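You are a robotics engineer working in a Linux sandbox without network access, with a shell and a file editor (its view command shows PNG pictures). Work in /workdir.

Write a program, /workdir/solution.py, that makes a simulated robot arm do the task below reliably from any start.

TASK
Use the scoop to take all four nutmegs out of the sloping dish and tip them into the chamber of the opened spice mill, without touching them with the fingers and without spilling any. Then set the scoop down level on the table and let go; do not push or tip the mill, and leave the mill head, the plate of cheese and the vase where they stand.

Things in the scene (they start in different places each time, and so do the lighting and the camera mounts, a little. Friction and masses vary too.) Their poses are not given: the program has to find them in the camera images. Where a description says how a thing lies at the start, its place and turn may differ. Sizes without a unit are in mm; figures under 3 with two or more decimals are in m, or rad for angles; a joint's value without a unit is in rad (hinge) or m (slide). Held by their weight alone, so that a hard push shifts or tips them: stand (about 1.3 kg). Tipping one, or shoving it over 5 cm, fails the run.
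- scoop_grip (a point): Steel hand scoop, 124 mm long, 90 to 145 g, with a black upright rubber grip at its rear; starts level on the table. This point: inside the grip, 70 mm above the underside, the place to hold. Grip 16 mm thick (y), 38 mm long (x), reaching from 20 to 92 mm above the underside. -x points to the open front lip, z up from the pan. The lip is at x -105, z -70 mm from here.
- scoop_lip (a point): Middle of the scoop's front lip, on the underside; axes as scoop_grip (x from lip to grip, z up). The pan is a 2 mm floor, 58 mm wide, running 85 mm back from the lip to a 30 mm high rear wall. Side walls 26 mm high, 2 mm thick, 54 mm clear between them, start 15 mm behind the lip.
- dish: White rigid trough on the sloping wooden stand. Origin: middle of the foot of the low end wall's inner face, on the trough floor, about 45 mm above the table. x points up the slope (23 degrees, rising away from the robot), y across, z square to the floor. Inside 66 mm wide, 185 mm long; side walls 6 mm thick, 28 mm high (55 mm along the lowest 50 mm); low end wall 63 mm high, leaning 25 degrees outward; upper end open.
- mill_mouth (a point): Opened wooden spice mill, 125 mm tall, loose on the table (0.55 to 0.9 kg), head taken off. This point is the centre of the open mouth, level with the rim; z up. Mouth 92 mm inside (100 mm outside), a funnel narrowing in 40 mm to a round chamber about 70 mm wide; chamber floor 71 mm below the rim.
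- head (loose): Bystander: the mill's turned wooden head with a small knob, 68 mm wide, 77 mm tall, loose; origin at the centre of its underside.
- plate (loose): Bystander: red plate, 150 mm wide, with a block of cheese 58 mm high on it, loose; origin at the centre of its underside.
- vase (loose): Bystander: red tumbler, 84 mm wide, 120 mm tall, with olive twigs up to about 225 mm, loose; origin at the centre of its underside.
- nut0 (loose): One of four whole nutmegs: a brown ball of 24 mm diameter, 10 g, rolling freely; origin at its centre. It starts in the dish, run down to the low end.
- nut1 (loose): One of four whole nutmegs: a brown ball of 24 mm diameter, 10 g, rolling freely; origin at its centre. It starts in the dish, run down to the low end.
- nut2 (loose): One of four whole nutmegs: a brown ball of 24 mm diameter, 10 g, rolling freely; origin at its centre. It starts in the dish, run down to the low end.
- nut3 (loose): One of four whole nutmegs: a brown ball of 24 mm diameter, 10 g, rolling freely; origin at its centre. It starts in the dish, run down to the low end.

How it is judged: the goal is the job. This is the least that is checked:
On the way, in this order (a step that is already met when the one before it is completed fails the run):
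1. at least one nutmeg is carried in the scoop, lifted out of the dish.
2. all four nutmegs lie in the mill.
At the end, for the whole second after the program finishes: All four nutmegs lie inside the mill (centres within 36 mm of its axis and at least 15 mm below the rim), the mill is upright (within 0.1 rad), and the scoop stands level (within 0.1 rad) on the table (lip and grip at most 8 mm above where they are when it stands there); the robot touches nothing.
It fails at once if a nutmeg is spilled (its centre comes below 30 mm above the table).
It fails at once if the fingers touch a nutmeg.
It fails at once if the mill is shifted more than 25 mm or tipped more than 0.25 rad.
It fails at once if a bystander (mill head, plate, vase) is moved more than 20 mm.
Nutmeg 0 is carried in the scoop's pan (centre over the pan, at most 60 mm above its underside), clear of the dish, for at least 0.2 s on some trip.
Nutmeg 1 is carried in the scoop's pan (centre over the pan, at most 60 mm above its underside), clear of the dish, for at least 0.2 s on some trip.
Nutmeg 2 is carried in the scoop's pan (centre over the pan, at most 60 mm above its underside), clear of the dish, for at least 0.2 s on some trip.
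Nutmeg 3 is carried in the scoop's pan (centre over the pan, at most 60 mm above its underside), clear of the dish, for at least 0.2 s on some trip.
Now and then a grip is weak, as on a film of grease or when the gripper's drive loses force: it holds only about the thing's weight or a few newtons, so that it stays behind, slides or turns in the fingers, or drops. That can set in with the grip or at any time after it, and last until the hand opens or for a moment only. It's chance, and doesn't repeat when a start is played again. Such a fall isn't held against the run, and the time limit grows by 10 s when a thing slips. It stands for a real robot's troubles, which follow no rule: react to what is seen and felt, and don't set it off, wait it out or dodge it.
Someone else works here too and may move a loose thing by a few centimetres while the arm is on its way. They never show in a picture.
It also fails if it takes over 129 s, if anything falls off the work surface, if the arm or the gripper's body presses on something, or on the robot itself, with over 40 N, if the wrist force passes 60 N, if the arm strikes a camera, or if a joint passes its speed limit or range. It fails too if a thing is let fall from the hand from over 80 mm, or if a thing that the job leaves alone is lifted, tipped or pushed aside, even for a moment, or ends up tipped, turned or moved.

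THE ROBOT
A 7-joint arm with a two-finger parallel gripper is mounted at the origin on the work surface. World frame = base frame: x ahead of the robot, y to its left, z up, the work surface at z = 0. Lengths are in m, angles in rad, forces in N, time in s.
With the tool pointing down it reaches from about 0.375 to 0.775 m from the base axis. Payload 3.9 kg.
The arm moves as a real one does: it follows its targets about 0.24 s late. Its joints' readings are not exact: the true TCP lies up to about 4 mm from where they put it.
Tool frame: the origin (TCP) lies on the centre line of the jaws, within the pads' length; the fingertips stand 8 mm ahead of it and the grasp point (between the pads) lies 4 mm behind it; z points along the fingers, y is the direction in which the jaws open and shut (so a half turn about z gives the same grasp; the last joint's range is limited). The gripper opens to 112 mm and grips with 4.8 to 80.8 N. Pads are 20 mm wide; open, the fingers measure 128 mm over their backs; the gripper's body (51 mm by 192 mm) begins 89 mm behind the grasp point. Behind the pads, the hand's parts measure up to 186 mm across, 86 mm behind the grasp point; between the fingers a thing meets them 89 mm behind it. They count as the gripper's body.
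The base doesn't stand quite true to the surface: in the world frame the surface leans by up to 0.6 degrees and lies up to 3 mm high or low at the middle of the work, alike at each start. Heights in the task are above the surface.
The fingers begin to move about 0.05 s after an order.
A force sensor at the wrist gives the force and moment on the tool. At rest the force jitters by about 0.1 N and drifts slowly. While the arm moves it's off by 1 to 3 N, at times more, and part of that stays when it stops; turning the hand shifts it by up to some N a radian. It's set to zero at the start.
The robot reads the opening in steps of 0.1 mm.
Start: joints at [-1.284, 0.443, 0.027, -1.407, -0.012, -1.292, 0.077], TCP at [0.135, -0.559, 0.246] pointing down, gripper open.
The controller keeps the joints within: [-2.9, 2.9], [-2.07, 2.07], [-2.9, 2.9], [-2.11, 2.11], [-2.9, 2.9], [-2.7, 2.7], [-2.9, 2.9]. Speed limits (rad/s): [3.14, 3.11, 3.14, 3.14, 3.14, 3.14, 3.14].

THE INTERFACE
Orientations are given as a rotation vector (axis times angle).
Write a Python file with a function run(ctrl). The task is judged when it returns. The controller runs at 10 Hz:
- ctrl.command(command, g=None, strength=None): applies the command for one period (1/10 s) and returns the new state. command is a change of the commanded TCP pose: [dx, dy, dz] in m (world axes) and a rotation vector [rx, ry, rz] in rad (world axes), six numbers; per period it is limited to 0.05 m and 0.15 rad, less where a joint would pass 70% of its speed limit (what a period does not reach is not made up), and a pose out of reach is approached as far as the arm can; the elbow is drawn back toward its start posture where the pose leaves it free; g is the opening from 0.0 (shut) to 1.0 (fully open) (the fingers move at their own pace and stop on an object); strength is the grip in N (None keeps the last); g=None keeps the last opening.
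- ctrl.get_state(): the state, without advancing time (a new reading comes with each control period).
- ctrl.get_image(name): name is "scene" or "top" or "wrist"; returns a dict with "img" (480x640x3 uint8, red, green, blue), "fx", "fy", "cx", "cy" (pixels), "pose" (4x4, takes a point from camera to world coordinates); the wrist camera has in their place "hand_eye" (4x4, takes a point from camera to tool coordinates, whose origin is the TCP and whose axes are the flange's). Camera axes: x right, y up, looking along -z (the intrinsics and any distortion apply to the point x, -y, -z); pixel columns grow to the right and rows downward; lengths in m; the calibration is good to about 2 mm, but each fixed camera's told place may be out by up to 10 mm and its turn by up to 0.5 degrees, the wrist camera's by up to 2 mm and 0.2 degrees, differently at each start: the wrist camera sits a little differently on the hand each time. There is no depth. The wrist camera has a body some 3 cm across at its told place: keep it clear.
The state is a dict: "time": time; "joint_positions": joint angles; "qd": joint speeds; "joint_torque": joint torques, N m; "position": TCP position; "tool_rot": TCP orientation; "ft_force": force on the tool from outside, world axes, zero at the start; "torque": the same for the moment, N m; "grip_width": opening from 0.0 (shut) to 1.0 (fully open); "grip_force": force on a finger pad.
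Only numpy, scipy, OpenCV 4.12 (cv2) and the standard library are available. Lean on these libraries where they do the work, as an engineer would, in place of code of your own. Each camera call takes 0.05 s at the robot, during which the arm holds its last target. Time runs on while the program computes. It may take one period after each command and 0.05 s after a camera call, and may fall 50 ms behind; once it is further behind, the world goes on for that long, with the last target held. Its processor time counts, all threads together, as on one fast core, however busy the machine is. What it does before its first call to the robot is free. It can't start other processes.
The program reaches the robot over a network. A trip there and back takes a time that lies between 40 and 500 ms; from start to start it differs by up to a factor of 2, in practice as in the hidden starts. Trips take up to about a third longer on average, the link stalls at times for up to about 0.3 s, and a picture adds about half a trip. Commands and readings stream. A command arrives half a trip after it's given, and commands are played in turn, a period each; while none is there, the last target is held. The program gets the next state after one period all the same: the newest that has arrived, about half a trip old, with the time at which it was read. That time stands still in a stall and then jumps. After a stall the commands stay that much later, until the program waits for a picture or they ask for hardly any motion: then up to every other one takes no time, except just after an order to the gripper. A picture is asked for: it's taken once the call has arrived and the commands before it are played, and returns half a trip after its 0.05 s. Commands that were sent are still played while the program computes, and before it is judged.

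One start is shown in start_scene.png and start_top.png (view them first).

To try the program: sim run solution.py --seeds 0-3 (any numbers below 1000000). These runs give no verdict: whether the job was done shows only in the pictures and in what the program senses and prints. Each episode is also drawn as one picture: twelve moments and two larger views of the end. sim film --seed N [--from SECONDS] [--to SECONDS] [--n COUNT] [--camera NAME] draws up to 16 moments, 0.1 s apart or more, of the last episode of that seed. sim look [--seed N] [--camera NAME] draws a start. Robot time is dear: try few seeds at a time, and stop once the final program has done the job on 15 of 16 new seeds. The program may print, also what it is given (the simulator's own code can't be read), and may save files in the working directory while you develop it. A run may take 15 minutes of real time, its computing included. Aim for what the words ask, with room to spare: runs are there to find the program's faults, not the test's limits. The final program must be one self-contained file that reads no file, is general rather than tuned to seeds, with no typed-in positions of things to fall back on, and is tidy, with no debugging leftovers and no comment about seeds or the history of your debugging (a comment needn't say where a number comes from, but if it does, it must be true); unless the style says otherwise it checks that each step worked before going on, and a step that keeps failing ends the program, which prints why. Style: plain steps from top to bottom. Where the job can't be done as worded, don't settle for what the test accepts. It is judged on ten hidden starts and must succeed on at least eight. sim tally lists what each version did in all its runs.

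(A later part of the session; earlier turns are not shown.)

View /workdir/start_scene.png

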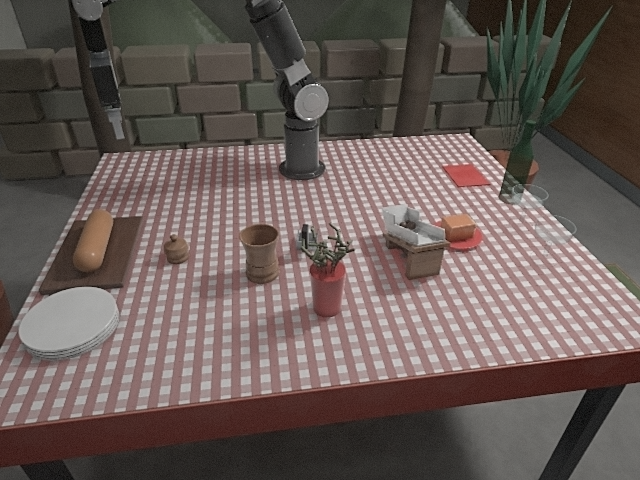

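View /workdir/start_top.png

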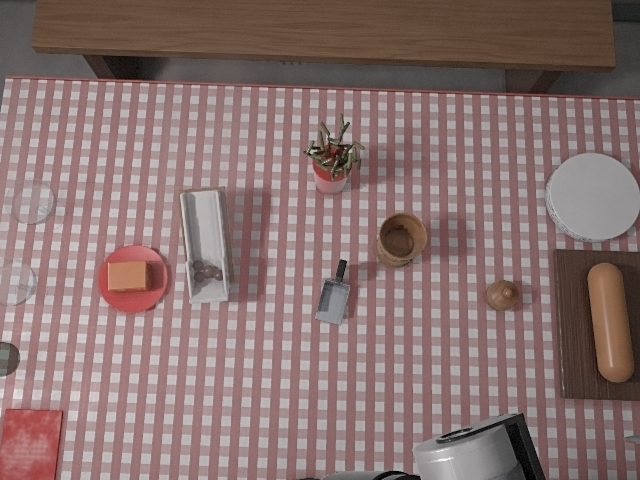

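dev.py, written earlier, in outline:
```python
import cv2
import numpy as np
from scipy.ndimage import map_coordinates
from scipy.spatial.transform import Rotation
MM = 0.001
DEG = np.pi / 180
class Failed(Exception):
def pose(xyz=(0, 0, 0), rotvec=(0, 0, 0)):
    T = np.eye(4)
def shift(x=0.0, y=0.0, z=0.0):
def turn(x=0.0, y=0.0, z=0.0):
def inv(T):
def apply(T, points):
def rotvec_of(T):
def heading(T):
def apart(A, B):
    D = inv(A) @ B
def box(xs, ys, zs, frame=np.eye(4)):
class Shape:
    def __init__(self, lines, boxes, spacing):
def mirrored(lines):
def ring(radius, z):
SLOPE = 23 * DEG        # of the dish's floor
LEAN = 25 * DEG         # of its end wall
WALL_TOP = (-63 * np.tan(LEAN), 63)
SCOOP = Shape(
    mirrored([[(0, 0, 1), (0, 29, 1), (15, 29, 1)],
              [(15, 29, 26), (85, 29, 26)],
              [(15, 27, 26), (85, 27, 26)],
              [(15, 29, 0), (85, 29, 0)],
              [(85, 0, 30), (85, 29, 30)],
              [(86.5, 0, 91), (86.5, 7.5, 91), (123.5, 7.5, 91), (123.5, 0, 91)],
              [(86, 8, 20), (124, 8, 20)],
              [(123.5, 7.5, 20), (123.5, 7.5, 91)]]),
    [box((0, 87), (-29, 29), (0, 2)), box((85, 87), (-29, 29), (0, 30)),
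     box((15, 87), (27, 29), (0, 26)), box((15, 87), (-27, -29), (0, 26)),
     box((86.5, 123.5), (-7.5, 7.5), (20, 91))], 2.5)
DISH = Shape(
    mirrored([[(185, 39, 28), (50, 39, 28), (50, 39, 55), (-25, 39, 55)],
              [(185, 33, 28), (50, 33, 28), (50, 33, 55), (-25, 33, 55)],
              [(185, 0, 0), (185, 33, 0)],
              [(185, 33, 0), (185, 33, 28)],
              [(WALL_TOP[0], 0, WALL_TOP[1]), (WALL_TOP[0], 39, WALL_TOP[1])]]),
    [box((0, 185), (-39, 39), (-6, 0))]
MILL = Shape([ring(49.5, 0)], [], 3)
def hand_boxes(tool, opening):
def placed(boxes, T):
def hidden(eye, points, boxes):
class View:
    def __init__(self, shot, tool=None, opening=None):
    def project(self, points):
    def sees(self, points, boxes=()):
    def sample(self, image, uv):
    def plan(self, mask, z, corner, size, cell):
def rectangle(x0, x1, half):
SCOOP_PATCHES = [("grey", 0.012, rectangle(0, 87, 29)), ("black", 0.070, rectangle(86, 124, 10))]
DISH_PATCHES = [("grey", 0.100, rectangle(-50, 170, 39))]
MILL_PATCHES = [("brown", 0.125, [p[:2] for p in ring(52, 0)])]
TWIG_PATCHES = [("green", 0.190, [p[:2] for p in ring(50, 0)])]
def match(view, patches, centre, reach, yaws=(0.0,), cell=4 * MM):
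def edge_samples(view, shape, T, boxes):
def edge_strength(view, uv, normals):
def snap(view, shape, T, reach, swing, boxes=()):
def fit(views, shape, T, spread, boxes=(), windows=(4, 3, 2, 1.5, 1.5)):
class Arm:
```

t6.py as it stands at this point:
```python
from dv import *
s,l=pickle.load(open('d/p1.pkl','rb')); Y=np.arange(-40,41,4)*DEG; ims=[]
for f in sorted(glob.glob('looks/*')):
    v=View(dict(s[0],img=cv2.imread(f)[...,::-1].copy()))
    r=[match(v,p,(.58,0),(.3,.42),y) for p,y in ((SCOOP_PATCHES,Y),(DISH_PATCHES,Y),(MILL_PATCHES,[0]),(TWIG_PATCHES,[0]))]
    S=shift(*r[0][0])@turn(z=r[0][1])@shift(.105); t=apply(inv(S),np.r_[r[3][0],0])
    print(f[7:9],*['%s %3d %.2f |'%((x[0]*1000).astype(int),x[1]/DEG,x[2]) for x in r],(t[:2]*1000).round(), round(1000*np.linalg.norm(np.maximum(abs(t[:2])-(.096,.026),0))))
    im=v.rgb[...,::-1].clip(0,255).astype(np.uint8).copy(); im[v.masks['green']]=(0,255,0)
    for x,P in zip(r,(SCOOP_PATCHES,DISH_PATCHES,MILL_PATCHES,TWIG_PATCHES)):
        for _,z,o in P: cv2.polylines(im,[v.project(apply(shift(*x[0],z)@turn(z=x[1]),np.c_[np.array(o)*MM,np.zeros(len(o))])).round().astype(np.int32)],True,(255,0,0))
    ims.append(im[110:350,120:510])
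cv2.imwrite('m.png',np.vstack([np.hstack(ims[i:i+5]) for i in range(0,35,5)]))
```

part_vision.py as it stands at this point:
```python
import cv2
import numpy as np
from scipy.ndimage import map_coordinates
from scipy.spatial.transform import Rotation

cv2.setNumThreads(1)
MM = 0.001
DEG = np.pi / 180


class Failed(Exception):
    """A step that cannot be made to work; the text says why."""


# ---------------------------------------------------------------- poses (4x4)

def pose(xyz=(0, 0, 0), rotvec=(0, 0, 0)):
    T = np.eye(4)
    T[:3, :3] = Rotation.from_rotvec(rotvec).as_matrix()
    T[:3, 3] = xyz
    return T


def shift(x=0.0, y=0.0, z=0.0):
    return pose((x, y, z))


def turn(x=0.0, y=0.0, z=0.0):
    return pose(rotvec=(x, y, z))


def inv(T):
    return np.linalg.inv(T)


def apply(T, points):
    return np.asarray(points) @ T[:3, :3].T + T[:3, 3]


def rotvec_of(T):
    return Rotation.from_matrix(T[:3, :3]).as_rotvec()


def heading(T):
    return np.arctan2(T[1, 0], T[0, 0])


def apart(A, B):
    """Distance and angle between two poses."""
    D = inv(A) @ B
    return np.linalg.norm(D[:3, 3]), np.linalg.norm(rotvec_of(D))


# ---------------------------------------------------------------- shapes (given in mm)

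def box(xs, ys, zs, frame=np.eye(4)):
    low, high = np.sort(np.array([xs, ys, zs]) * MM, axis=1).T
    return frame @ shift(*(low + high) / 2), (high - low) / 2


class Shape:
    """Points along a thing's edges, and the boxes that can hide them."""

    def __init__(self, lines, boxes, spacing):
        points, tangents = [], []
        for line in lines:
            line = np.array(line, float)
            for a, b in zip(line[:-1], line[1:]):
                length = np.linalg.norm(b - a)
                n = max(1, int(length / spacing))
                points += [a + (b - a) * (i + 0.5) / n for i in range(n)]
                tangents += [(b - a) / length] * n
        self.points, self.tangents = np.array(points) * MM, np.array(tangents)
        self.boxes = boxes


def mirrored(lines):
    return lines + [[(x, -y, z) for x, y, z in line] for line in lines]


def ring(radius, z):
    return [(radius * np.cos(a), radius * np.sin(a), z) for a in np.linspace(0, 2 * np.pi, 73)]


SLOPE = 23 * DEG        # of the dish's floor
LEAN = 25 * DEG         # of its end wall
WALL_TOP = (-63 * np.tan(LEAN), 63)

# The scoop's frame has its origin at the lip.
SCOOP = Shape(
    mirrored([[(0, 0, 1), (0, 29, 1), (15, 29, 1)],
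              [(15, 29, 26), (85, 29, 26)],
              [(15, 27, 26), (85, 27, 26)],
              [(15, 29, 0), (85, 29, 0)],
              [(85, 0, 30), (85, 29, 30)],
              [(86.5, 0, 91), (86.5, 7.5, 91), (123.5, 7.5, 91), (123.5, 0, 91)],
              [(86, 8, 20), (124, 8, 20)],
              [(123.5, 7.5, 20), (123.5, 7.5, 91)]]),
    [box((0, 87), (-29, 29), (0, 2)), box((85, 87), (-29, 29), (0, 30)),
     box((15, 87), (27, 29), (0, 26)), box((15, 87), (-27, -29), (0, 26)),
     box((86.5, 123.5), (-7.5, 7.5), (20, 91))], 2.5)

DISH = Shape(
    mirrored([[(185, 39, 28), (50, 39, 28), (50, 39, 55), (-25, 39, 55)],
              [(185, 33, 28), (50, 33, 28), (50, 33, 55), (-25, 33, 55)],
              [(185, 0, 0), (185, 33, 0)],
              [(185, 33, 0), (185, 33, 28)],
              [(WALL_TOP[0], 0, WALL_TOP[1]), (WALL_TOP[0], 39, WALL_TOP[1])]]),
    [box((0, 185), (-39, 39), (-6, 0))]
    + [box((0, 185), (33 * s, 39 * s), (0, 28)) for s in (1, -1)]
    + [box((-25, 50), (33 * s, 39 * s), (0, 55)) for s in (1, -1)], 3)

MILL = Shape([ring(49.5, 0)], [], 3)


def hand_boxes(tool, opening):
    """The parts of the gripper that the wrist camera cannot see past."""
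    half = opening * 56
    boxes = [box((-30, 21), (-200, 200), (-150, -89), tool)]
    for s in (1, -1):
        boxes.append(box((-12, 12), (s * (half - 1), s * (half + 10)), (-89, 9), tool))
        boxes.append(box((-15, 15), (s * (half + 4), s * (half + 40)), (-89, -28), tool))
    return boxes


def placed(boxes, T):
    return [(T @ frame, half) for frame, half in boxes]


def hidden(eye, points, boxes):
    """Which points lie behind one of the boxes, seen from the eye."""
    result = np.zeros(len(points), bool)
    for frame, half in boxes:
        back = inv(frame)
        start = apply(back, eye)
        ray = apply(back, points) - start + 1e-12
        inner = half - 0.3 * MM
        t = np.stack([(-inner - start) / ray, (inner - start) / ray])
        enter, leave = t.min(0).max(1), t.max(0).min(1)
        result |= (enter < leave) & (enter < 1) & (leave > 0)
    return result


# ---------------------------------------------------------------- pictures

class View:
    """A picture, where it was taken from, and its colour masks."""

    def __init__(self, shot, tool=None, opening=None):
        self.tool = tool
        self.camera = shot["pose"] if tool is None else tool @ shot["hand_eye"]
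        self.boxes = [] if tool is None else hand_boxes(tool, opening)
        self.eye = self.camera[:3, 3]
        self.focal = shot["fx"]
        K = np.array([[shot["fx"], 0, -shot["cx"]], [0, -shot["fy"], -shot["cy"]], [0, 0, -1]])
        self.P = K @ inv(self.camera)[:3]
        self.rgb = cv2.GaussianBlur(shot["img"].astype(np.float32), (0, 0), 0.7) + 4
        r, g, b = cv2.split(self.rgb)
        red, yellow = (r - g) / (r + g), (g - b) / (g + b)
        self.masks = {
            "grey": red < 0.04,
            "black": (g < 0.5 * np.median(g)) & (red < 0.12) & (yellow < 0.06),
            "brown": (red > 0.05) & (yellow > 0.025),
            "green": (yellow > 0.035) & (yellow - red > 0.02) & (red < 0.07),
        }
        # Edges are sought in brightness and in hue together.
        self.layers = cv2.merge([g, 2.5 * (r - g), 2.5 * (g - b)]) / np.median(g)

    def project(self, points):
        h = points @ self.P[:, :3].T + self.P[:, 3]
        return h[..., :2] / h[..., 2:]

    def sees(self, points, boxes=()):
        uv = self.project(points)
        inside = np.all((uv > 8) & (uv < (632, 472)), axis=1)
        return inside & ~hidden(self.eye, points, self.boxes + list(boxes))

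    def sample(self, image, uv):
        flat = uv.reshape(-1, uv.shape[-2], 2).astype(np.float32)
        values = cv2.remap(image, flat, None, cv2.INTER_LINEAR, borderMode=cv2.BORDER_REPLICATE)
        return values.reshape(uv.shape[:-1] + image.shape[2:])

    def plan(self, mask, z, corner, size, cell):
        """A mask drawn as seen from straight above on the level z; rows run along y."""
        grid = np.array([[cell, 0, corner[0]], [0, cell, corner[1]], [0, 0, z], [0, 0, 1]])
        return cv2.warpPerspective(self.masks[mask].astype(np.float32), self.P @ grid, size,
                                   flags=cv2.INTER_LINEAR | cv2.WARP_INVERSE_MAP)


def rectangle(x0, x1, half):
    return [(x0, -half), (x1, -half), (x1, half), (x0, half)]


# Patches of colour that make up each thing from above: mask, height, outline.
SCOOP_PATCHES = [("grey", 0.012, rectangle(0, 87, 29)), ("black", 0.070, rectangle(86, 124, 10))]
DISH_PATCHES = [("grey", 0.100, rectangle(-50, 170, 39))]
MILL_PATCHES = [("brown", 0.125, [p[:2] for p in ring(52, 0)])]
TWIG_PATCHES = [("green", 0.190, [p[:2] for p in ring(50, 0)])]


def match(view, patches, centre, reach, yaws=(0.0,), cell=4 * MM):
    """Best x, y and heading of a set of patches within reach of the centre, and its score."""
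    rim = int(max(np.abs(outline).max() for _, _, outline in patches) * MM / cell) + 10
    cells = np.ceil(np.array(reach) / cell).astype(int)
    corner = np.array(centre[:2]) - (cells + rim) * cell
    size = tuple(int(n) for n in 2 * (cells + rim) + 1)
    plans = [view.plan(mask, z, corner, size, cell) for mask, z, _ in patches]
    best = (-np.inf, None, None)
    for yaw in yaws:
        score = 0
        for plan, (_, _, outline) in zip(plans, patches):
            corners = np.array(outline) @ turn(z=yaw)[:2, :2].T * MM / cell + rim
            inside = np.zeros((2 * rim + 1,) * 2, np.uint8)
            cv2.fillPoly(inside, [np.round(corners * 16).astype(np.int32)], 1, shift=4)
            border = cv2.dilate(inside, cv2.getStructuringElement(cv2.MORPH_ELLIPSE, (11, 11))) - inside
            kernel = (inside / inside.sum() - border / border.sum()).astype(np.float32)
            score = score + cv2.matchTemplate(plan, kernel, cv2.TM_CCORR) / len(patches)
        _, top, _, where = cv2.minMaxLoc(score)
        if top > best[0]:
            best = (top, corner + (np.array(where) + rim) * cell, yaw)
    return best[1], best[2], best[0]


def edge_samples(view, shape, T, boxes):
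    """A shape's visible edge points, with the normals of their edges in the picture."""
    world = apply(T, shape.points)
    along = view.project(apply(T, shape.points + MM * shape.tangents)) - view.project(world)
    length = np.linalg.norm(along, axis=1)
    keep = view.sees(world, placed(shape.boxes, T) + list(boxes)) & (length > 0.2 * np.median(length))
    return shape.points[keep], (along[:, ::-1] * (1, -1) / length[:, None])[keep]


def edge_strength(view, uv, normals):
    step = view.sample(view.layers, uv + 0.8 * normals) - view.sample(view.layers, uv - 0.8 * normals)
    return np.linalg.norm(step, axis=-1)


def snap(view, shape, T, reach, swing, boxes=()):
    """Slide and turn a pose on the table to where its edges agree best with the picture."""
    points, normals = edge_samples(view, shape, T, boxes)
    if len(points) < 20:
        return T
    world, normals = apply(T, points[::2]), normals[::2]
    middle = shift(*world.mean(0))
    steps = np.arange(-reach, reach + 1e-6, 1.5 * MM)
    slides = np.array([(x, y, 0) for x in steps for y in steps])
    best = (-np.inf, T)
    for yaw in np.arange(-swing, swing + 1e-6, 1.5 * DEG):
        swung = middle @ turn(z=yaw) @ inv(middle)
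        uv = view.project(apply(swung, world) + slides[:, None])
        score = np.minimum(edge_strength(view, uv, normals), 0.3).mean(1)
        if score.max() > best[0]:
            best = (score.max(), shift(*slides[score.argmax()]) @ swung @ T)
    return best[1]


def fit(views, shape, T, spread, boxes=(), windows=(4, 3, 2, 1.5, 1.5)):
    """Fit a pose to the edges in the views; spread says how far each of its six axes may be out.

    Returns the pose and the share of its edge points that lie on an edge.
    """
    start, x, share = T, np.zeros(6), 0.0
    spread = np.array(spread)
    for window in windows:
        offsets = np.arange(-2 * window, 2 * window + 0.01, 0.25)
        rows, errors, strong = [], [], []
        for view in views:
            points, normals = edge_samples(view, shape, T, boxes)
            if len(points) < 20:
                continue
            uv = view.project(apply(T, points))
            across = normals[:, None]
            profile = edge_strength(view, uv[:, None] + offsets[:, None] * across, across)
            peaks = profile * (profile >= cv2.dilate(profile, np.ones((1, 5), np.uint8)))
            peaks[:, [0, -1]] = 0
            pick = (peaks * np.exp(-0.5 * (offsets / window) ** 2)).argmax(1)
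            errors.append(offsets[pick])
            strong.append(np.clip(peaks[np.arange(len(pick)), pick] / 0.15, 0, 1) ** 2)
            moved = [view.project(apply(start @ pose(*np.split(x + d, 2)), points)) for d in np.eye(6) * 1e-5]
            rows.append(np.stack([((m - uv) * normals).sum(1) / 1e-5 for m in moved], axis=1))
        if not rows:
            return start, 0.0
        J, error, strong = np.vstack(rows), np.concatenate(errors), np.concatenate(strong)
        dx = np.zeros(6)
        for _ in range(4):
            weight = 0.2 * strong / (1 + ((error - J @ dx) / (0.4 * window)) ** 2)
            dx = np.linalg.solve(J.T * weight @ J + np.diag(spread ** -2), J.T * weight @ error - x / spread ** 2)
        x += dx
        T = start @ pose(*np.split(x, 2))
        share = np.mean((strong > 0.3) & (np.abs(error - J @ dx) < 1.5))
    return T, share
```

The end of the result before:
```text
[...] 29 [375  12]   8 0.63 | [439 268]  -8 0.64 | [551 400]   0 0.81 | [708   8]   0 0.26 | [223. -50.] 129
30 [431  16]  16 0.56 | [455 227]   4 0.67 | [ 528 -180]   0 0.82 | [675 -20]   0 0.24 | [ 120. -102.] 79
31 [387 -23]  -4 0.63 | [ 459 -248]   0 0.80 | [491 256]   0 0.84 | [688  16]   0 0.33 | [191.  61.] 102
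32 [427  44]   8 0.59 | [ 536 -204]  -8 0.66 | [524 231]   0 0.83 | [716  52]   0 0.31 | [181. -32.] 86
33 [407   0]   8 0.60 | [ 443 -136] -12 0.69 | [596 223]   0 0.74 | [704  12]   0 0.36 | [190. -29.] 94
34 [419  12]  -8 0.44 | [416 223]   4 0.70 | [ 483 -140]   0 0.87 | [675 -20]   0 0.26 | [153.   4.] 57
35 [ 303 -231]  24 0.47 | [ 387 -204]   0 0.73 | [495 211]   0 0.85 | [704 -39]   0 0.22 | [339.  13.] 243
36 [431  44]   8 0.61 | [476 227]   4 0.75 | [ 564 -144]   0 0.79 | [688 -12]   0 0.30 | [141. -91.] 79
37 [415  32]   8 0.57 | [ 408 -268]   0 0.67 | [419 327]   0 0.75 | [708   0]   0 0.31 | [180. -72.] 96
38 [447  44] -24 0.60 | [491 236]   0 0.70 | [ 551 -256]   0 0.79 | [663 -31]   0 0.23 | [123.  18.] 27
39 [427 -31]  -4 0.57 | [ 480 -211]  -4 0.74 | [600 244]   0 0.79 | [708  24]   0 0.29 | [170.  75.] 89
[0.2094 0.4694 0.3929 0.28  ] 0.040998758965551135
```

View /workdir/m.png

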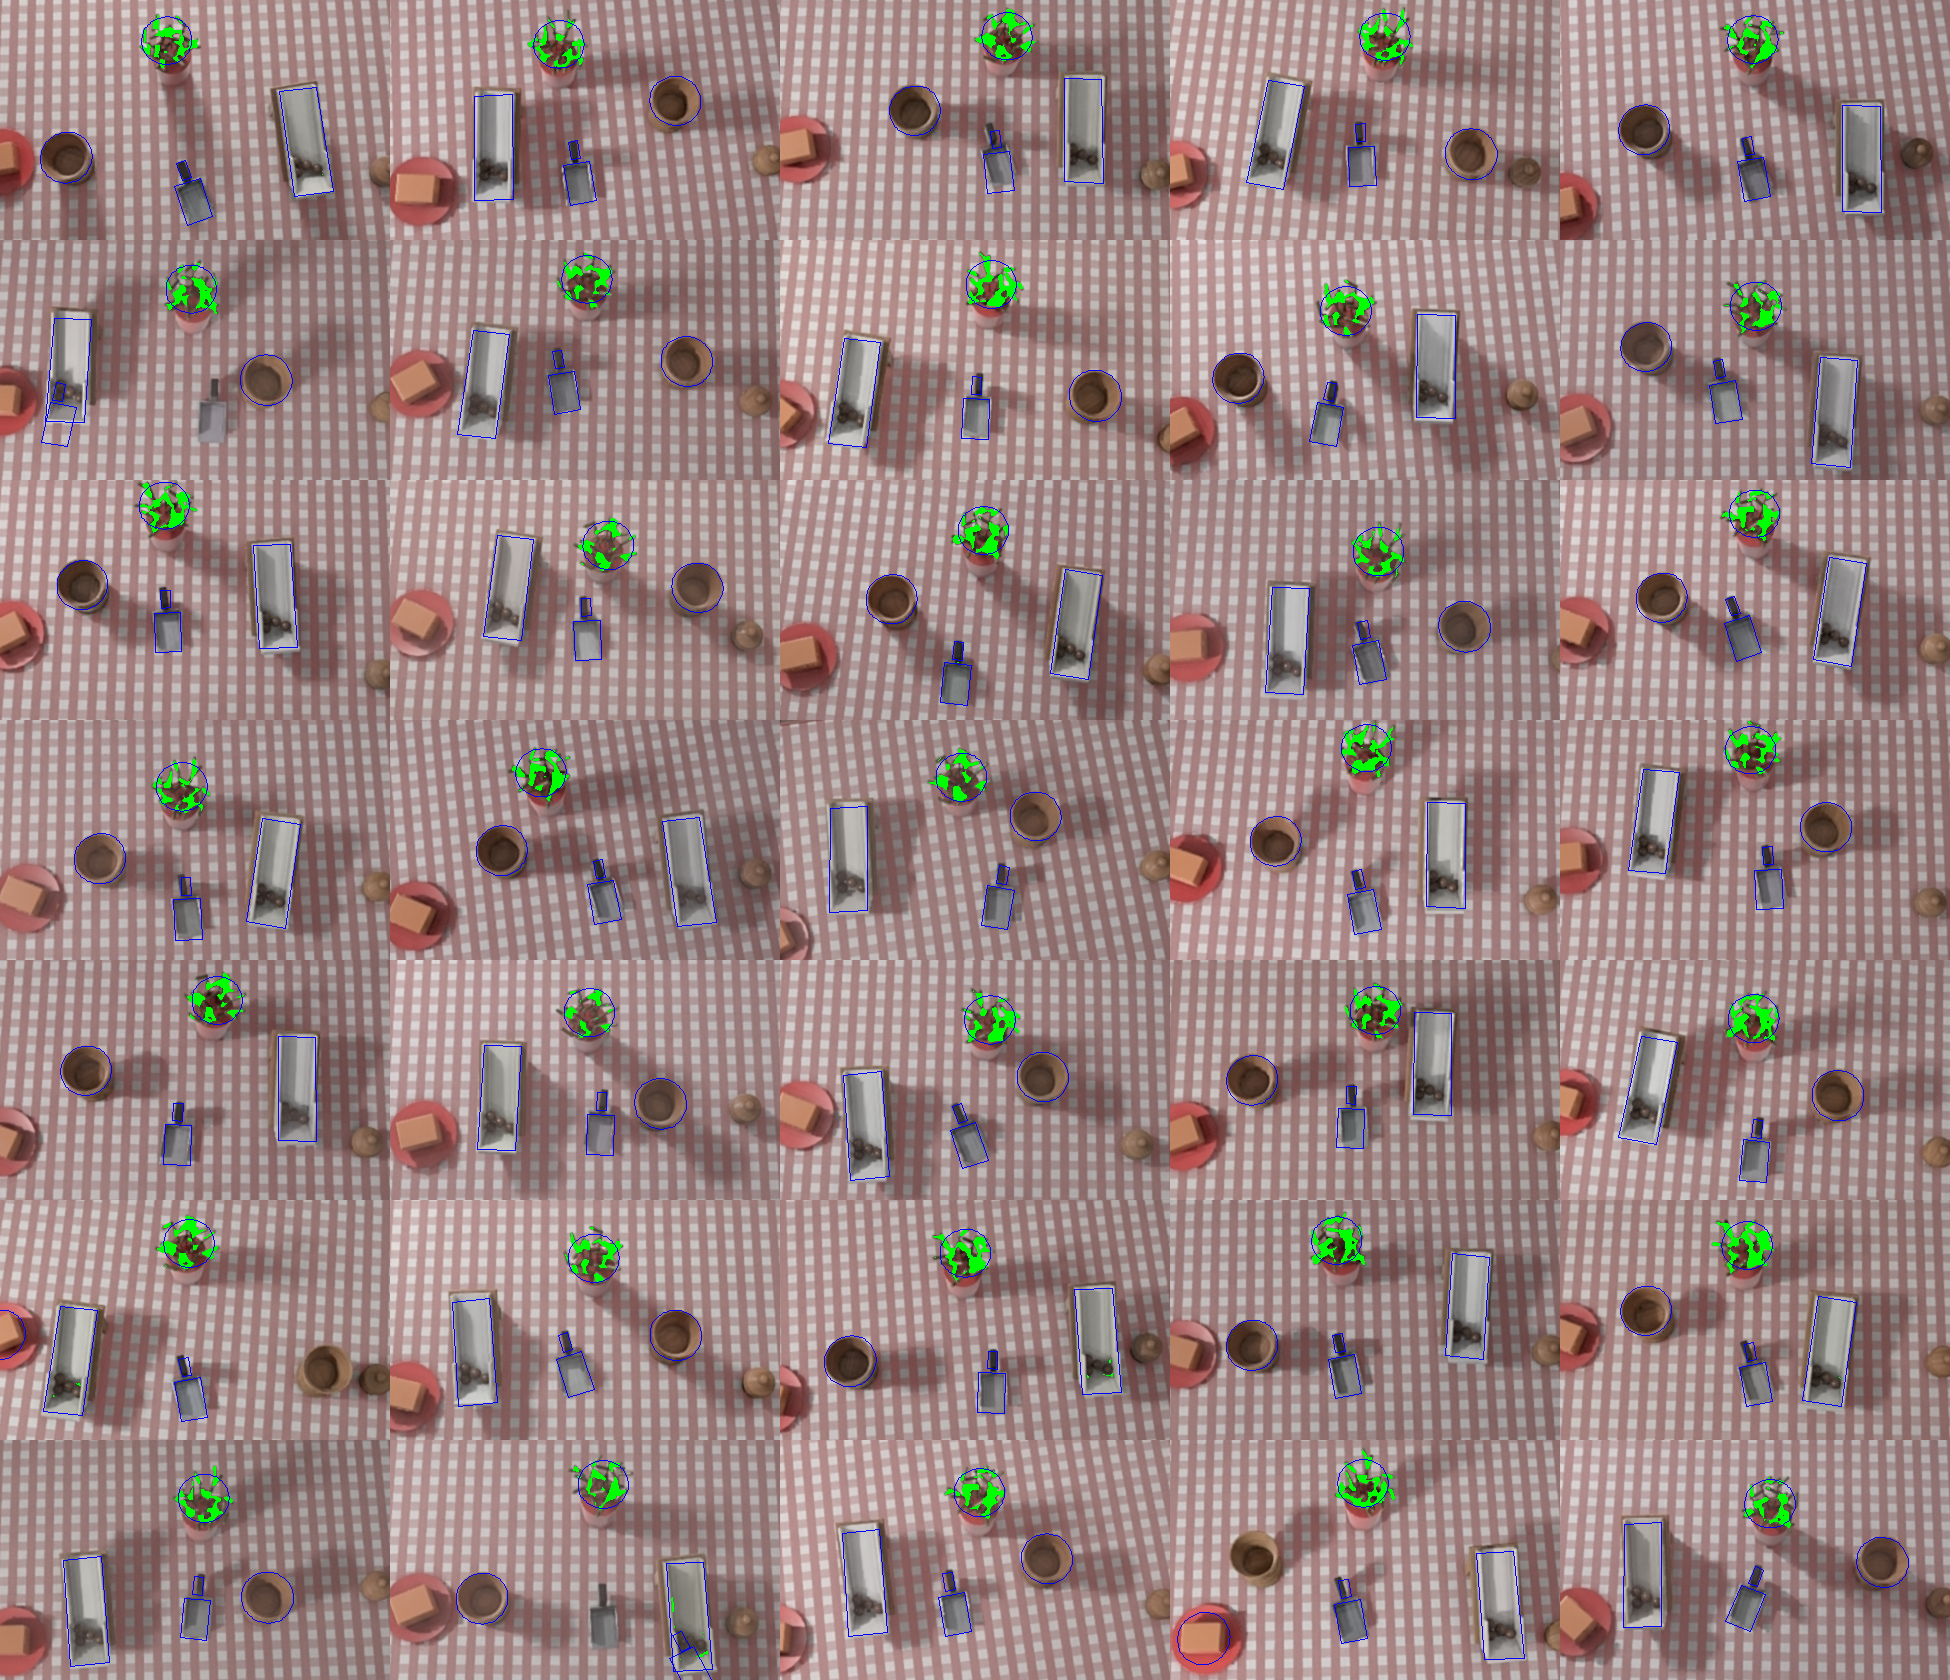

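```bash
cd /workdir; python3 - <<'E'
s=open('part_vision.py').read()
s=s.replace('''            "black": (g < 0.5 * np.median(g)) & (red < 0.12) & (yellow < 0.06),
            "brown": (red > 0.05) & (yellow > 0.025),
''','''            "black": (light < 0.6) & (red < 0.12) & (yellow < 0.06),
            "brown": brown,
            "dark brown": brown & (light < 0.75),
            "nutmeg": (red > 0.04) & (yellow > 0.01),
''')
s=s.replace('''        self.masks = {''','''        light = g / np.median(g)
        brown = (red > 0.05) & (yellow > 0.025)
        self.masks = {''')
s=s.replace('''MILL_PATCHES = [("brown", 0.125, [p[:2] for p in ring(52, 0)])]
TWIG_PATCHES = [("green", 0.190, [p[:2] for p in ring(50, 0)])]''','''MILL_PATCHES = [("brown", 0.125, circle(52)), ("dark brown", 0.125, circle(48))]
TWIG_PATCHES = [("green", 0.190, circle(50))]''')
s=s.replace('''def ring(radius, z):
    return [(radius * np.cos(a), radius * np.sin(a), z) for a in np.linspace(0, 2 * np.pi, 73)]''','''def circle(radius):
    return [(radius * np.cos(a), radius * np.sin(a)) for a in np.linspace(0, 2 * np.pi, 73)]''')
s=s.replace("Shape([ring(49.5, 0)], [], 3)","Shape([[(x, y, 0) for x, y in circle(49.5)]], [], 3)")
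s=s.replace('''    def sample(self''','''    def blank(self, boxes):
        """Wipe a known thing from the colour masks, so that it is not taken for another."""
        signs = np.array([(x, y, z) for x in (-1, 1) for y in (-1, 1) for z in (-1, 1)])
        cover = np.zeros(self.rgb.shape[:2], np.uint8)
        for frame, half in boxes:
            corners = self.project(apply(frame, signs * half)).astype(np.int32)
            cv2.fillConvexPoly(cover, cv2.convexHull(corners), 1)
        self.masks = {name: mask & (cover == 0) for name, mask in self.masks.items()}

    def sample(self''')
s+='''

def find_nutmegs(view, frame, spots, boxes):
    """Nutmegs among the spots where a centre could be; both are given in the frame."""
    centres = apply(frame, spots)
    disc = np.array([(x, y, 0) for x in range(-10, 11, 2) for y in range(-10, 11, 2) if x * x + y * y <= 104])
    points = centres[:, None] + disc * MM @ view.camera[:3, :3].T
    seen = view.sees(points.reshape(-1, 3), boxes).reshape(points.shape[:2])
    uv = view.project(points)
    mask = view.masks["nutmeg"].astype(np.float32)
    free = seen.mean(1) > 0.3
    found = []
    while len(found) < NUTMEGS:
        hits = (view.sample(mask, uv) * seen).sum(1)
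        score = free * hits / (seen.sum(1) + 3)
        best = score.argmax()
        if score[best] < 0.65:
            break
        found.append(spots[best])
        free &= np.linalg.norm(spots - spots[best], axis=1) > 17 * MM
        radius = 11 * MM * view.focal / np.linalg.norm(centres[best] - view.eye)
        cv2.circle(mask, tuple(int(round(n)) for n in view.project(centres[best])), int(radius), 0, -1)
    return np.array(found).reshape(-1, 3)
'''
s=s.replace("SLOPE = 23","NUTMEGS = 4\nSLOPE = 23")
open('part_vision.py','w').write(s)
E
cat > part_arm.py <<'E'


# ---------------------------------------------------------------- the arm

class Slipped(Exception):
    """The grip on the scoop has given way."""


class Arm:
    """Moves, touches and pictures. While the scoop is held, goals are poses of its lip."""

    def __init__(self, ctrl):
        self.ctrl = ctrl
        self.state = ctrl.get_state()
        self.target = self.tool()
        self.held = None        # the scoop's pose in the tool frame

    def tool(self):
        return pose(self.state["position"], self.state["tool_rot"])

    def tip(self):
        return np.eye(4) if self.held is None else self.held

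    def goal(self):
        return self.target @ self.tip()

    def width(self):
        return self.state["grip_width"] * FULL_OPENING

    def step(self, goal, **gripper):
        target = goal @ inv(self.tip())
        change = np.r_[target[:3, 3] - self.target[:3, 3], rotvec_of(target @ inv(self.target))]
        self.state = self.ctrl.command(change, **gripper)
        self.target = target

    def wait(self, periods, **gripper):
        for _ in range(periods):
            self.step(self.goal(), **gripper)

    def follow(self, path, seconds):
        """Run along path(0..1), gently speeding up and slowing down."""
        n = max(3, int(np.ceil(10 * seconds)))
        pace = np.sin(np.pi / 2 * np.minimum(1, np.minimum(np.arange(n) + 0.5, n - 0.5 - np.arange(n)) / (0.3 * n)))
        for t in np.cumsum(pace) / pace.sum():
            self.step(path(t))

    def move(self, goal, speed=0.25, spin=0.9):
        """Go straight to the goal; the tilt and the heading change evenly on the way."""
        start = self.goal()
        travel = goal[:3, 3] - start[:3, 3]
        yaw = (heading(goal) - heading(start) + np.pi) % (2 * np.pi) - np.pi
        tilt = rotvec_of(inv(turn(z=yaw) @ start) @ goal)

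        def path(t):
            T = turn(z=yaw * t) @ start @ pose(rotvec=tilt * t)
            T[:3, 3] = start[:3, 3] + travel * t
            return T

        distance, angle = apart(start, goal)
        self.follow(path, 0.3 + 1.2 * max(distance / speed, angle / spin))

    def touch(self, direction, reach, speed, back_off):
        """Creep on until the wrist feels something, and back off. Returns whether it did."""
        forces = []
        for _ in range(4):
            self.wait(1)
            forces.append(self.state["ft_force"])
        rest = np.mean(forces, axis=0)
        for _ in range(int(10 * reach / speed)):
            self.step(shift(*direction * speed / 10) @ self.goal())
            if (rest - self.state["ft_force"]) @ direction > TOUCH_FORCE:
                ahead = (self.goal() - self.tool() @ self.tip())[:3, 3] @ direction
                self.step(shift(*-direction * (ahead + back_off)) @ self.goal())
                return True
        return False

    def look(self):
        """A wrist picture with the arm at rest."""
        self.wait(4)
        shot = self.ctrl.get_image("wrist")
        self.state = self.ctrl.get_state()
        return View(shot, self.tool(), self.state["grip_width"])

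    def open(self, width):
        self.held = None
        self.wait(8, g=width / FULL_OPENING)

    def close(self):
        """Shut the fingers and return the width at which they stop."""
        self.wait(8, g=0.0, strength=GRIP_FORCE)
        for _ in range(15):
            before = self.width()
            self.wait(2)
            if self.state["grip_force"] > 1 and abs(self.width() - before) < 0.5 * MM:
                break
        return self.width()
E
cat > part_job.py <<'E'


# ---------------------------------------------------------------- the job

FULL_OPENING = 0.112
GRIP_FORCE = 60.0
TOUCH_FORCE = 0.9

# Tool poses in the scoop's frame. Held front to back, the scoop cannot nod in the fingers
# and the wrist camera sees the pan. Held across, the hand takes less room behind it.
LENGTHWISE = shift(0.105, 0, 0.065) @ turn(z=-np.pi / 2) @ turn(x=np.pi)
ACROSS = shift(0.105, 0, 0.078) @ turn(x=np.pi)

LANE_X = 0.35           # the lip travels along this line, between the robot and the things
LANE_Z = 0.19
CARRY = 10 * DEG        # lip up
UP = np.array([0, 0, 1.0])
HEADINGS = np.arange(-40, 41, 4) * DEG
NEARBY = np.arange(-24, 25, 4) * DEG

PAN_SPOTS = np.array([(x, y, 14) for x in range(-10, 75, 2) for y in range(-22, 23, 2)
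                      if x < 10 or abs(y) <= 16]) * MM
DISH_SPOTS = np.array([(x, y, 12) for x in range(4, 50, 2) for y in range(-22, 23, 2)]) * MM


def level(x, y, z, yaw=0.0, pitch=0.0):
    return shift(x, y, z) @ turn(z=yaw) @ turn(y=pitch)


def dish_at(xy, yaw):
    return level(*xy, 0.045, yaw, -SLOPE)


class Scene:
    """Where the things were last seen."""

    def __init__(self, view):
        centre, reach = (0.58, 0.0), (0.30, 0.42)
        xy, yaw, dish_score = match(view, DISH_PATCHES, centre, reach, HEADINGS)
        self.dish = dish_at(xy, yaw)
        view.blank([box((-35, 195), (-48, 48), (-15, 50), self.dish)])
        xy, yaw, scoop_score = match(view, SCOOP_PATCHES, centre, reach, HEADINGS)
        self.scoop = level(*xy, 0, yaw)
        xy, _, mill_score = match(view, MILL_PATCHES, centre, reach)
        self.mill = shift(*xy, 0.125)
        self.twigs, _, twig_score = match(view, TWIG_PATCHES, centre, reach)
        note('top', dish_score, scoop_score, mill_score, twig_score, eul(self.dish), eul(self.scoop), eul(self.mill), self.twigs)
        if min(dish_score, scoop_score, mill_score) < 0.25 or twig_score < 0.05:
            raise Failed("the dish, scoop, mill and vase are not all in the top picture")

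    def crowded(self):
        """Would the hand brush the twigs if it took the scoop lengthwise?"""
        twigs = apply(inv(self.scoop @ LENGTHWISE), np.r_[self.twigs, 0])[:2]
        return np.linalg.norm(np.maximum(np.abs(twigs) - (0.026, 0.096), 0)) < 0.075

    def free_spot(self):
        return level(LANE_X - 0.02, (self.dish[1, 3] + self.mill[1, 3]) / 2, 0)


def see_scoop_on_table(view, guess):
    xy, yaw, score = match(view, SCOOP_PATCHES, guess[:2, 3], (0.07, 0.07), heading(guess) + NEARBY)
    T = snap(view, SCOOP, level(*xy, 0, yaw), 9 * MM, 6 * DEG)
    T, share = fit(view, SCOOP, T, (5 * MM, 5 * MM, 0.2 * MM, 0.002, 0.002, 0.05))
    note('scoop', eul(T), score, share)
    return T if score > 0.25 and share > 0.45 else None


def look_at_scoop(arm):
    """Take a picture, measure the scoop's place in the hand, and return the view and its boxes."""
    view = arm.look()
    T, share = fit(view, SCOOP, view.tool @ arm.held, (1 * MM, 2 * MM, 1 * MM, 0.02, 0.005, 0.02))
    note('hand', eul(LENGTHWISE @ inv(view.tool) @ T), share, arm.width(), arm.state['grip_force'])
    return view, T


def pick_up(arm, scene):
    for _ in range(5):
        hold = ACROSS if scene.crowded() else LENGTHWISE
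        arm.move(shift(z=0.20) @ scene.scoop @ hold, 0.4, 1.2)
        view = arm.look()
        seen = see_scoop_on_table(view, scene.scoop)
        if seen is None:
            continue
        scene.scoop = seen
        twigs, _, score = match(view, TWIG_PATCHES, scene.twigs, (0.06, 0.06))
        note('twigs', twigs, score)
        if score > 0.1:
            scene.twigs = twigs
        if hold is LENGTHWISE and scene.crowded():
            continue
        arm.wait(1, g=0.72 if hold is LENGTHWISE else 0.5)
        arm.move(shift(z=0.055) @ scene.scoop @ hold)
        seen = see_scoop_on_table(arm.look(), scene.scoop)
        if seen is None:
            continue
        moved = apart(seen, scene.scoop)[0]
        scene.scoop = seen
        if moved > 10 * MM:
            continue
        arm.move(scene.scoop @ hold, 0.1)
        arm.wait(3)
        width = arm.close()
        note('closed', width, arm.state['grip_force'])
        arm.held = inv(hold)
        if hold is ACROSS:
            arm.move(shift(z=0.012) @ arm.goal(), 0.1)
            spot = scene.free_spot()
            arm.move(shift(z=0.012) @ spot, 0.15)
            arm.move(shift(z=0.001) @ spot, 0.05)
            arm.wait(3)
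            arm.open(0.07)
            scene.scoop = spot
            arm.move(shift(z=0.06) @ arm.goal())
            continue
        arm.move(shift(z=0.02) @ arm.goal(), 0.1)
        view, T = look_at_scoop(arm)
        arm.held = inv(view.tool) @ T
        return
    raise Failed("could not pick up the scoop")


def look_at_dish(arm, scene):
    """Go beside the dish, find it, and count the nutmegs in it."""
    x, y = scene.dish[:2, 3]
    arm.move(level(max(LANE_X, x - 0.12), y + 0.07, LANE_Z, heading(scene.dish), -15 * DEG))
    view, scoop = look_at_scoop(arm)
    boxes = placed(SCOOP.boxes, scoop)
    view.blank(boxes)
    xy, yaw, score = match(view, DISH_PATCHES, (x, y), (0.07, 0.07), heading(scene.dish) + NEARBY)
    T = snap(view, DISH, dish_at(xy, yaw), 15 * MM, 4.5 * DEG, boxes)
    scene.dish, share = fit(view, DISH, T, (5 * MM,) * 3 + (0.01, 0.01, 0.05), boxes)
    nuts = find_nutmegs(view, scene.dish, DISH_SPOTS, boxes + placed(DISH.boxes, scene.dish))
    note('dish', eul(scene.dish), score, share, (nuts[:, :2] * 1000).tolist())
    return len(nuts)


def nutmegs_in_pan(arm, scene):
    view, scoop = look_at_scoop(arm)
    boxes = placed(SCOOP.boxes, scoop) + placed(DISH.boxes, scene.dish)
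    nuts = find_nutmegs(view, scoop, PAN_SPOTS, boxes)
    note('pan', (nuts[:, :2] * 1000).tolist())
    return nuts


def scoop_up(arm, scene):
    dip = -3 * DEG
    arm.move(scene.dish @ level(0.07, 0, 0.085, 0, dip))
    arm.move(scene.dish @ level(0.07, 0, 0.040, 0, dip), 0.12)
    view, scoop = look_at_scoop(arm)
    scene.dish, share = fit(view, DISH, scene.dish, (3 * MM,) * 3 + (0.005, 0.005, 0.02), placed(SCOOP.boxes, scoop))
    note('dish', eul(scene.dish), share)
    dish = scene.dish
    arm.move(dish @ level(0.07, 0, 0.004, 0, dip), 0.06)
    arm.wait(5)
    ok = arm.touch(-dish[:3, 2], 14 * MM, 3 * MM, 1.5 * MM)
    dish = dish @ shift(z=(inv(dish) @ arm.goal())[2, 3] - 1.5 * MM)
    note('floor', ok, eul(inv(scene.dish) @ dish)); NOTES.append((arm.state['time'], dish, arm.held))
    arm.wait(3)
    arm.move(dish @ level(0.008, 0, 0.0015, 0, dip), 0.025)

    def climb(t):
        z = (1.5 + 42.5 * t) * MM
        return dish @ level((8 - 3 * t) * MM - (z - 1.5 * MM) * np.tan(LEAN), 0, z, 0, dip + 30 * DEG * t ** 1.2)

    arm.follow(climb, 3.0)
    for _ in range(3):
        nuts = nutmegs_in_pan(arm, scene)
        if not np.any(nuts[:, 0] < 15 * MM):
            break
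        ok = arm.touch(-dish[:3, 0], 13 * MM, 2 * MM, 2.5 * MM)
        note('wall', ok, eul(inv(dish) @ arm.goal()))
        arm.wait(4)
    x, y, z = arm.goal()[:3, 3]
    arm.move(level(x, y, z + 0.08, heading(dish), CARRY), 0.08)
    arm.move(level(LANE_X + 0.02, y + 0.04, LANE_Z, heading(dish), CARRY), 0.15)
    return len(nutmegs_in_pan(arm, scene))


def see_mill(arm, scene):
    view, scoop = look_at_scoop(arm)
    boxes = placed(SCOOP.boxes, scoop)
    view.blank(boxes)
    xy, _, score = match(view, MILL_PATCHES[:1], scene.mill[:2, 3], (0.07, 0.07))
    T = snap(view, MILL, shift(*xy, 0.125), 9 * MM, 0, boxes)
    T, share = fit(view, MILL, T, (5 * MM, 5 * MM, 1 * MM, 0.005, 0.005, 0.001), boxes)
    note('mill', eul(T), score, share)
    scene.mill = shift(*T[:3, 3])


def pour(arm, scene):
    x, y = scene.mill[:2, 3]
    lane = level(max(LANE_X, x - 0.19), y + 0.06, LANE_Z, 0, CARRY)
    arm.move(lane, 0.2)
    see_mill(arm, scene)
    x, y = scene.mill[:2, 3]
    yaw = np.arctan2(y, x) + np.sign(y - scene.twigs[1]) * 65 * DEG
    arm.move(scene.mill @ turn(z=yaw) @ level(0.03, 0, 0.05, 0, CARRY), 0.15, 0.7)
    see_mill(arm, scene)
    mouth = scene.mill @ turn(z=yaw)
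    arm.move(mouth @ level(0.012, 0, 0.015, 0, 5 * DEG), 0.08)
    arm.move(mouth @ level(0.012, 0, 0.008, 0, -8 * DEG), 0.08, 0.15)
    arm.move(mouth @ level(0.012, 0, 0.005, 0, -20 * DEG), 0.08, 0.4)
    nuts = nutmegs_in_pan(arm, scene)
    arm.move(mouth @ level(0.06, 0, 0.055, 0, -10 * DEG), 0.15)
    arm.look()
    arm.move(lane @ turn(y=-CARRY))


def set_down(arm, scene):
    spot = scene.free_spot()
    arm.move(shift(z=LANE_Z) @ spot)
    arm.move(shift(z=0.005) @ spot, 0.2)
    arm.wait(6)
    ok = arm.touch(-UP, 15 * MM, 3 * MM, 0.0)
    note('table', ok, eul(arm.goal()))
    arm.wait(3)
    arm.open(0.08)
    arm.move(shift(z=0.12) @ arm.goal(), 0.2)
    see_scoop_on_table(arm.look(), spot)


def run(ctrl):
    arm = Arm(ctrl); global ARM; ARM = arm
    scene = Scene(View(ctrl.get_image("top")))
    pick_up(arm, scene)
    arm.move(level(LANE_X, arm.goal()[1, 3], LANE_Z))
    left = look_at_dish(arm, scene)
    n = scoop_up(arm, scene)
    pour(arm, scene)
    set_down(arm, scene)
E
python3 - <<'E'
s=open('/workdir/part_vision.py').read()
a=s.index('def fit(views'); b=s.index('def find_nutmegs')
s=s[:a]+'''def fit(view, shape, T, spread, boxes=()):
    """Fit a pose to the picture's edges; spread says how far each of its six axes may be out.

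    Returns the pose and the share of its edge points that lie on an edge.
    """
    start, x, spread = T, np.zeros(6), np.array(spread)
    for window in (4, 3, 2, 1.5, 1.5):
        points, normals = edge_samples(view, shape, T, boxes)
        if len(points) < 20:
            return start, 0.0
        uv, across = view.project(apply(T, points)), normals[:, None]
        offsets = np.arange(-2 * window, 2 * window + 0.01, 0.25)
        profile = edge_strength(view, uv[:, None] + offsets[:, None] * across, across)
        peaks = profile * (profile >= cv2.dilate(profile, np.ones((1, 5), np.uint8)))
        peaks[:, [0, -1]] = 0
        pick = (peaks * np.exp(-0.5 * (offsets / window) ** 2)).argmax(1)
        error = offsets[pick]
        strong = np.clip(peaks[np.arange(len(pick)), pick] / 0.15, 0, 1) ** 2
        nudged = [view.project(apply(start @ pose(*np.split(x + d, 2)), points)) for d in np.eye(6) * 1e-5]
        J = np.stack([((m - uv) * normals).sum(1) / 1e-5 for m in nudged], axis=1)
        dx = np.zeros(6)
        for _ in range(4):
            weight = 0.2 * strong / (1 + ((error - J @ dx) / (0.4 * window)) ** 2)
            dx = np.linalg.solve(J.T * weight @ J + np.diag(spread ** -2), J.T * weight @ error - x / spread ** 2)
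        x += dx
        T = start @ pose(*np.split(x, 2))
    return T, np.mean((strong > 0.3) & (np.abs(error - J @ dx) < 1.5))


'''+s[b:]
s=s.replace("from scipy.ndimage import map_coordinates\n","")
open('/workdir/part_vision.py','w').write(s)
E
cat > part_note.py <<'E'

TAG='v'; NOTES=[]; ARM=None
def eul(T): return np.r_[T[:3,3]*1000,Rotation.from_matrix(T[:3,:3]).as_euler('ZYX',degrees=True)].round(1)
def note(*a): print('%.1f'%(ARM.state['time'] if ARM else 0),*[round(float(x),3) if isinstance(x,float) else x for x in a])
E
echo 'cat part_vision.py part_arm.py part_job.py part_note.py part_rec.py > dev.py' > mk.sh; sh mk.sh
cat > t6.py <<'E'
import pickle,glob
from dev import *
s,l=pickle.load(open('d/p1.pkl','rb'))
np.set_printoptions(precision=3,suppress=True,linewidth=200)
for f in sorted(glob.glob('looks/*')):
    print(f[7:9],end=' '); Scene(View(dict(s[0],img=cv2.imread(f)[...,::-1].copy())))
E
python3 t6.py | cut -c1-200
```

```text
01 0.0 top 0.756 0.606 0.73 0.248 [ 460. -228.   45.    4.  -23.    0.] [372.   0.   0.  16.   0.   0.] [500. 264. 125.   0.   0.   0.] [0.716 0.052]
02 0.0 top 0.727 0.594 0.667 0.235 [464. 192.  45.   0. -23.   0.] [412.  12.   0.   8.   0.   0.] [ 600. -184.  125.    0.    0.    0.] [0.708 0.048]
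03 0.0 top 0.72 0.55 0.731 0.295 [ 484. -216.   45.   -4.  -23.    0.] [436. -52.   0.   8.   0.   0.] [596. 128. 125.   0.   0.   0.] [ 0.72  -0.068]
04 0.0 top 0.645 0.578 0.725 0.286 [492. 200.  45. -12. -23.  -0.] [452.  12.   0.   0.   0.   0.] [ 488. -212.  125.    0.    0.    0.] [ 0.72  -0.044]
05 0.0 top 0.709 0.572 0.721 0.287 [ 424. -208.   45.   -4.  -23.    0.] [420.   4.   0.   8.   0.   0.] [556. 228. 125.   0.   0.   0.] [0.716 0.   ]
06 0.0 top 0.724 0.565 0.714 0.271 [504. 268.  45.  -4. -23.   0.] [412. -16.   0. -12.   0.   0.] [ 520. -140.  125.    0.    0.    0.] [0.696 0.004]
10 0.0 top 0.655 0.614 0.722 0.246 [472. 220.  45.  -8. -23.   0.] [480.  44.   0.   8.   0.   0.] [ 556. -208.  125.    0.    0.    0.] [ 0.716 -0.008]
11 0.0 top 0.696 0.663 0.719 0.348 [456. 260.  45.  -8. -23.   0.] [420.   8.   0.  -4.   0.   0.] [ 480. -232.  125.    0.    0.    0.] [ 0.704 -0.036]
12 0.0 top 0.73 0.633 0.725 0.245 [ 496. -140.   45.   -4.  -23.    0.] [412. 100.   0. -12.   0.   0.] [540. 260. 125.   0.   0.   0.] [0.652 0.036]
13 0.0 top 0.771 0.663 0.69 0.254 [ 400. -148.   45.   -8.  -23.    0.] [464.  64.   0.   8.   0.   0.] [608. 224. 125.   0.   0.   0.] [ 0.66  -0.004]
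14 0.0 top 0.743 0.579 0.715 0.328 [ 516. -164.   45.    0.  -23.    0.] [484.  64.   0.   0.   0.   0.] [612. 232. 125.   0.   0.   0.] [0.748 0.056]
15 0.0 top 0.681 0.636 0.664 0.216 [548. 168.  45.  -8. -23.   0.] [464.   0.   0.   0.   0.   0.] [ 584. -228.  125.    0.    0.    0.] [ 0.66  -0.048]
16 0.0 top 0.791 0.694 0.711 0.315 [ 456. -192.   45.  -12.  -23.   -0.] [368.  56.   0.  -8.   0.   0.] [572. 172. 125.   0.   0.   0.] [ 0.692 -0.02 ]
17 0.0 top 0.776 0.595 0.796 0.271 [436. 168.  45.  -4. -23.   0.] [412. -12.   0.  12.   0.   0.] [ 504. -196.  125.    0.    0.    0.] [ 0.648 -0.028]
18 0.0 top 0.744 0.534 0.725 0.313 [ 484. -160.   45.  -12.  -23.   -0.] [468.  32.   0.   8.   0.   0.] [580. 192. 125.   0.   0.   0.] [ 0.728 -0.004]
19 0.0 top 0.746 0.624 0.729 0.221 [ 440. -144.   45.  -12.  -23.   -0.] [368.  24.   0.   0.   0.   0.] [536. 196. 125.   0.   0.   0.] [0.66  0.024]
20 0.0 top 0.668 0.57 0.77 0.316 [ 440. -212.   45.    4.  -23.    0.] [412. -40.   0.   8.   0.   0.] [552. 172. 125.   0.   0.   0.] [0.692 0.084]
21 0.0 top 0.643 0.562 0.663 0.274 [484. 264.  45.   0. -23.   0.] [400. -36.   0.  -4.   0.   0.] [ 612. -124.  125.    0.    0.    0.] [0.68  0.024]
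22 0.0 top 0.661 0.628 0.729 0.34 [ 476. -160.   45.   -4.  -23.    0.] [388.   4.   0.   8.   0.   0.] [572. 184. 125.   0.   0.   0.] [ 0.74  -0.008]
23 0.0 top 0.753 0.609 0.751 0.252 [564. 220.  45.  -8. -23.   0.] [440. -24.   0.   0.   0.   0.] [ 588. -144.  125.    0.    0.    0.] [0.736 0.004]
24 0.0 top 0.775 0.609 0.664 0.258 [ 488. -204.   45.   -4.  -23.    0.] [408.  48.   0.  -4.   0.   0.] [596. 224. 125.   0.   0.   0.] [ 0.712 -0.048]
25 0.0 top 0.793 0.561 0.78 0.171 [484. 184.  45.  -4. -23.   0.] [432. -24.   0.  -4.   0.   0.] [ 512. -148.  125.    0.    0.    0.] [ 0.688 -0.012]
26 0.0 top 0.687 0.525 0.714 0.307 [428. 224.  45.   4. -23.   0.] [408.   8.   0.  16.   0.   0.] [ 568. -136.  125.    0.    0.    0.] [ 0.672 -0.032]
27 0.0 top 0.749 0.677 0.692 0.256 [ 544. -136.   45.   -4.  -23.    0.] [444.  40.   0.  -4.   0.   0.] [580. 232. 125.   0.   0.   0.] [ 0.692 -0.024]
28 0.0 top 0.669 0.616 0.719 0.368 [504. 236.  45. -12. -23.  -0.] [372.  20.   0. -12.   0.   0.] [ 528. -164.  125.    0.    0.    0.] [0.676 0.   ]
29 0.0 top 0.64 0.621 0.686 0.264 [440. 268.  45.  -8. -23.   0.] [376.  12.   0.   8.   0.   0.] [ 452. -252.  125.    0.    0.    0.] [0.708 0.008]
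30 0.0 top 0.674 0.61 0.697 0.237 [456. 228.  45.   4. -23.   0.] [432.  16.   0.  16.   0.   0.] [ 524. -176.  125.    0.    0.    0.] [ 0.676 -0.02 ]
31 0.0 top 0.803 0.641 0.748 0.329 [ 460. -248.   45.    0.  -23.    0.] [388. -24.   0.  -4.   0.   0.] [492. 256. 125.   0.   0.   0.] [0.688 0.016]
32 0.0 top 0.661 0.583 0.684 0.31 [ 536. -204.   45.   -8.  -23.    0.] [428.  44.   0.   8.   0.   0.] [524. 232. 125.   0.   0.   0.] [0.716 0.052]
33 0.0 top 0.695 0.585 0.673 0.363 [ 444. -136.   45.  -12.  -23.   -0.] [412.  -8.   0.  16.   0.   0.] [596. 224. 125.   0.   0.   0.] [0.704 0.012]
34 0.0 top 0.698 0.6 0.723 0.264 [416. 224.  45.   4. -23.   0.] [424.  12.   0. -12.   0.   0.] [ 484. -140.  125.    0.    0.    0.] [ 0.676 -0.02 ]
35 0.0 top 0.731 0.638 0.745 0.222 [ 388. -204.   45.    0.  -23.    0.] [400. -32.   0.   0.   0.   0.] [496. 208. 125.   0.   0.   0.] [ 0.704 -0.04 ]
36 0.0 top 0.752 0.61 0.698 0.301 [476. 228.  45.   4. -23.   0.] [432.  44.   0.   8.   0.   0.] [ 564. -148.  125.    0.    0.    0.] [ 0.688 -0.012]
37 0.0 top 0.672 0.58 0.648 0.308 [ 408. -268.   45.    0.  -23.    0.] [420.  24.   0.  16.   0.   0.] [584. 224. 125.   0.   0.   0.] [0.708 0.   ]
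38 0.0 top 0.704 0.598 0.66 0.234 [492. 236.  45.   0. -23.   0.] [448.  48.   0. -28.   0.   0.] [ 548. -252.  125.    0.    0.    0.] [ 0.664 -0.032]
39 0.0 top 0.74 0.56 0.672 0.291 [ 480. -212.   45.   -4.  -23.    0.] [428. -32.   0.  -4.   0.   0.] [600. 244. 125.   0.   0.   0.] [0.708 0.024]
```

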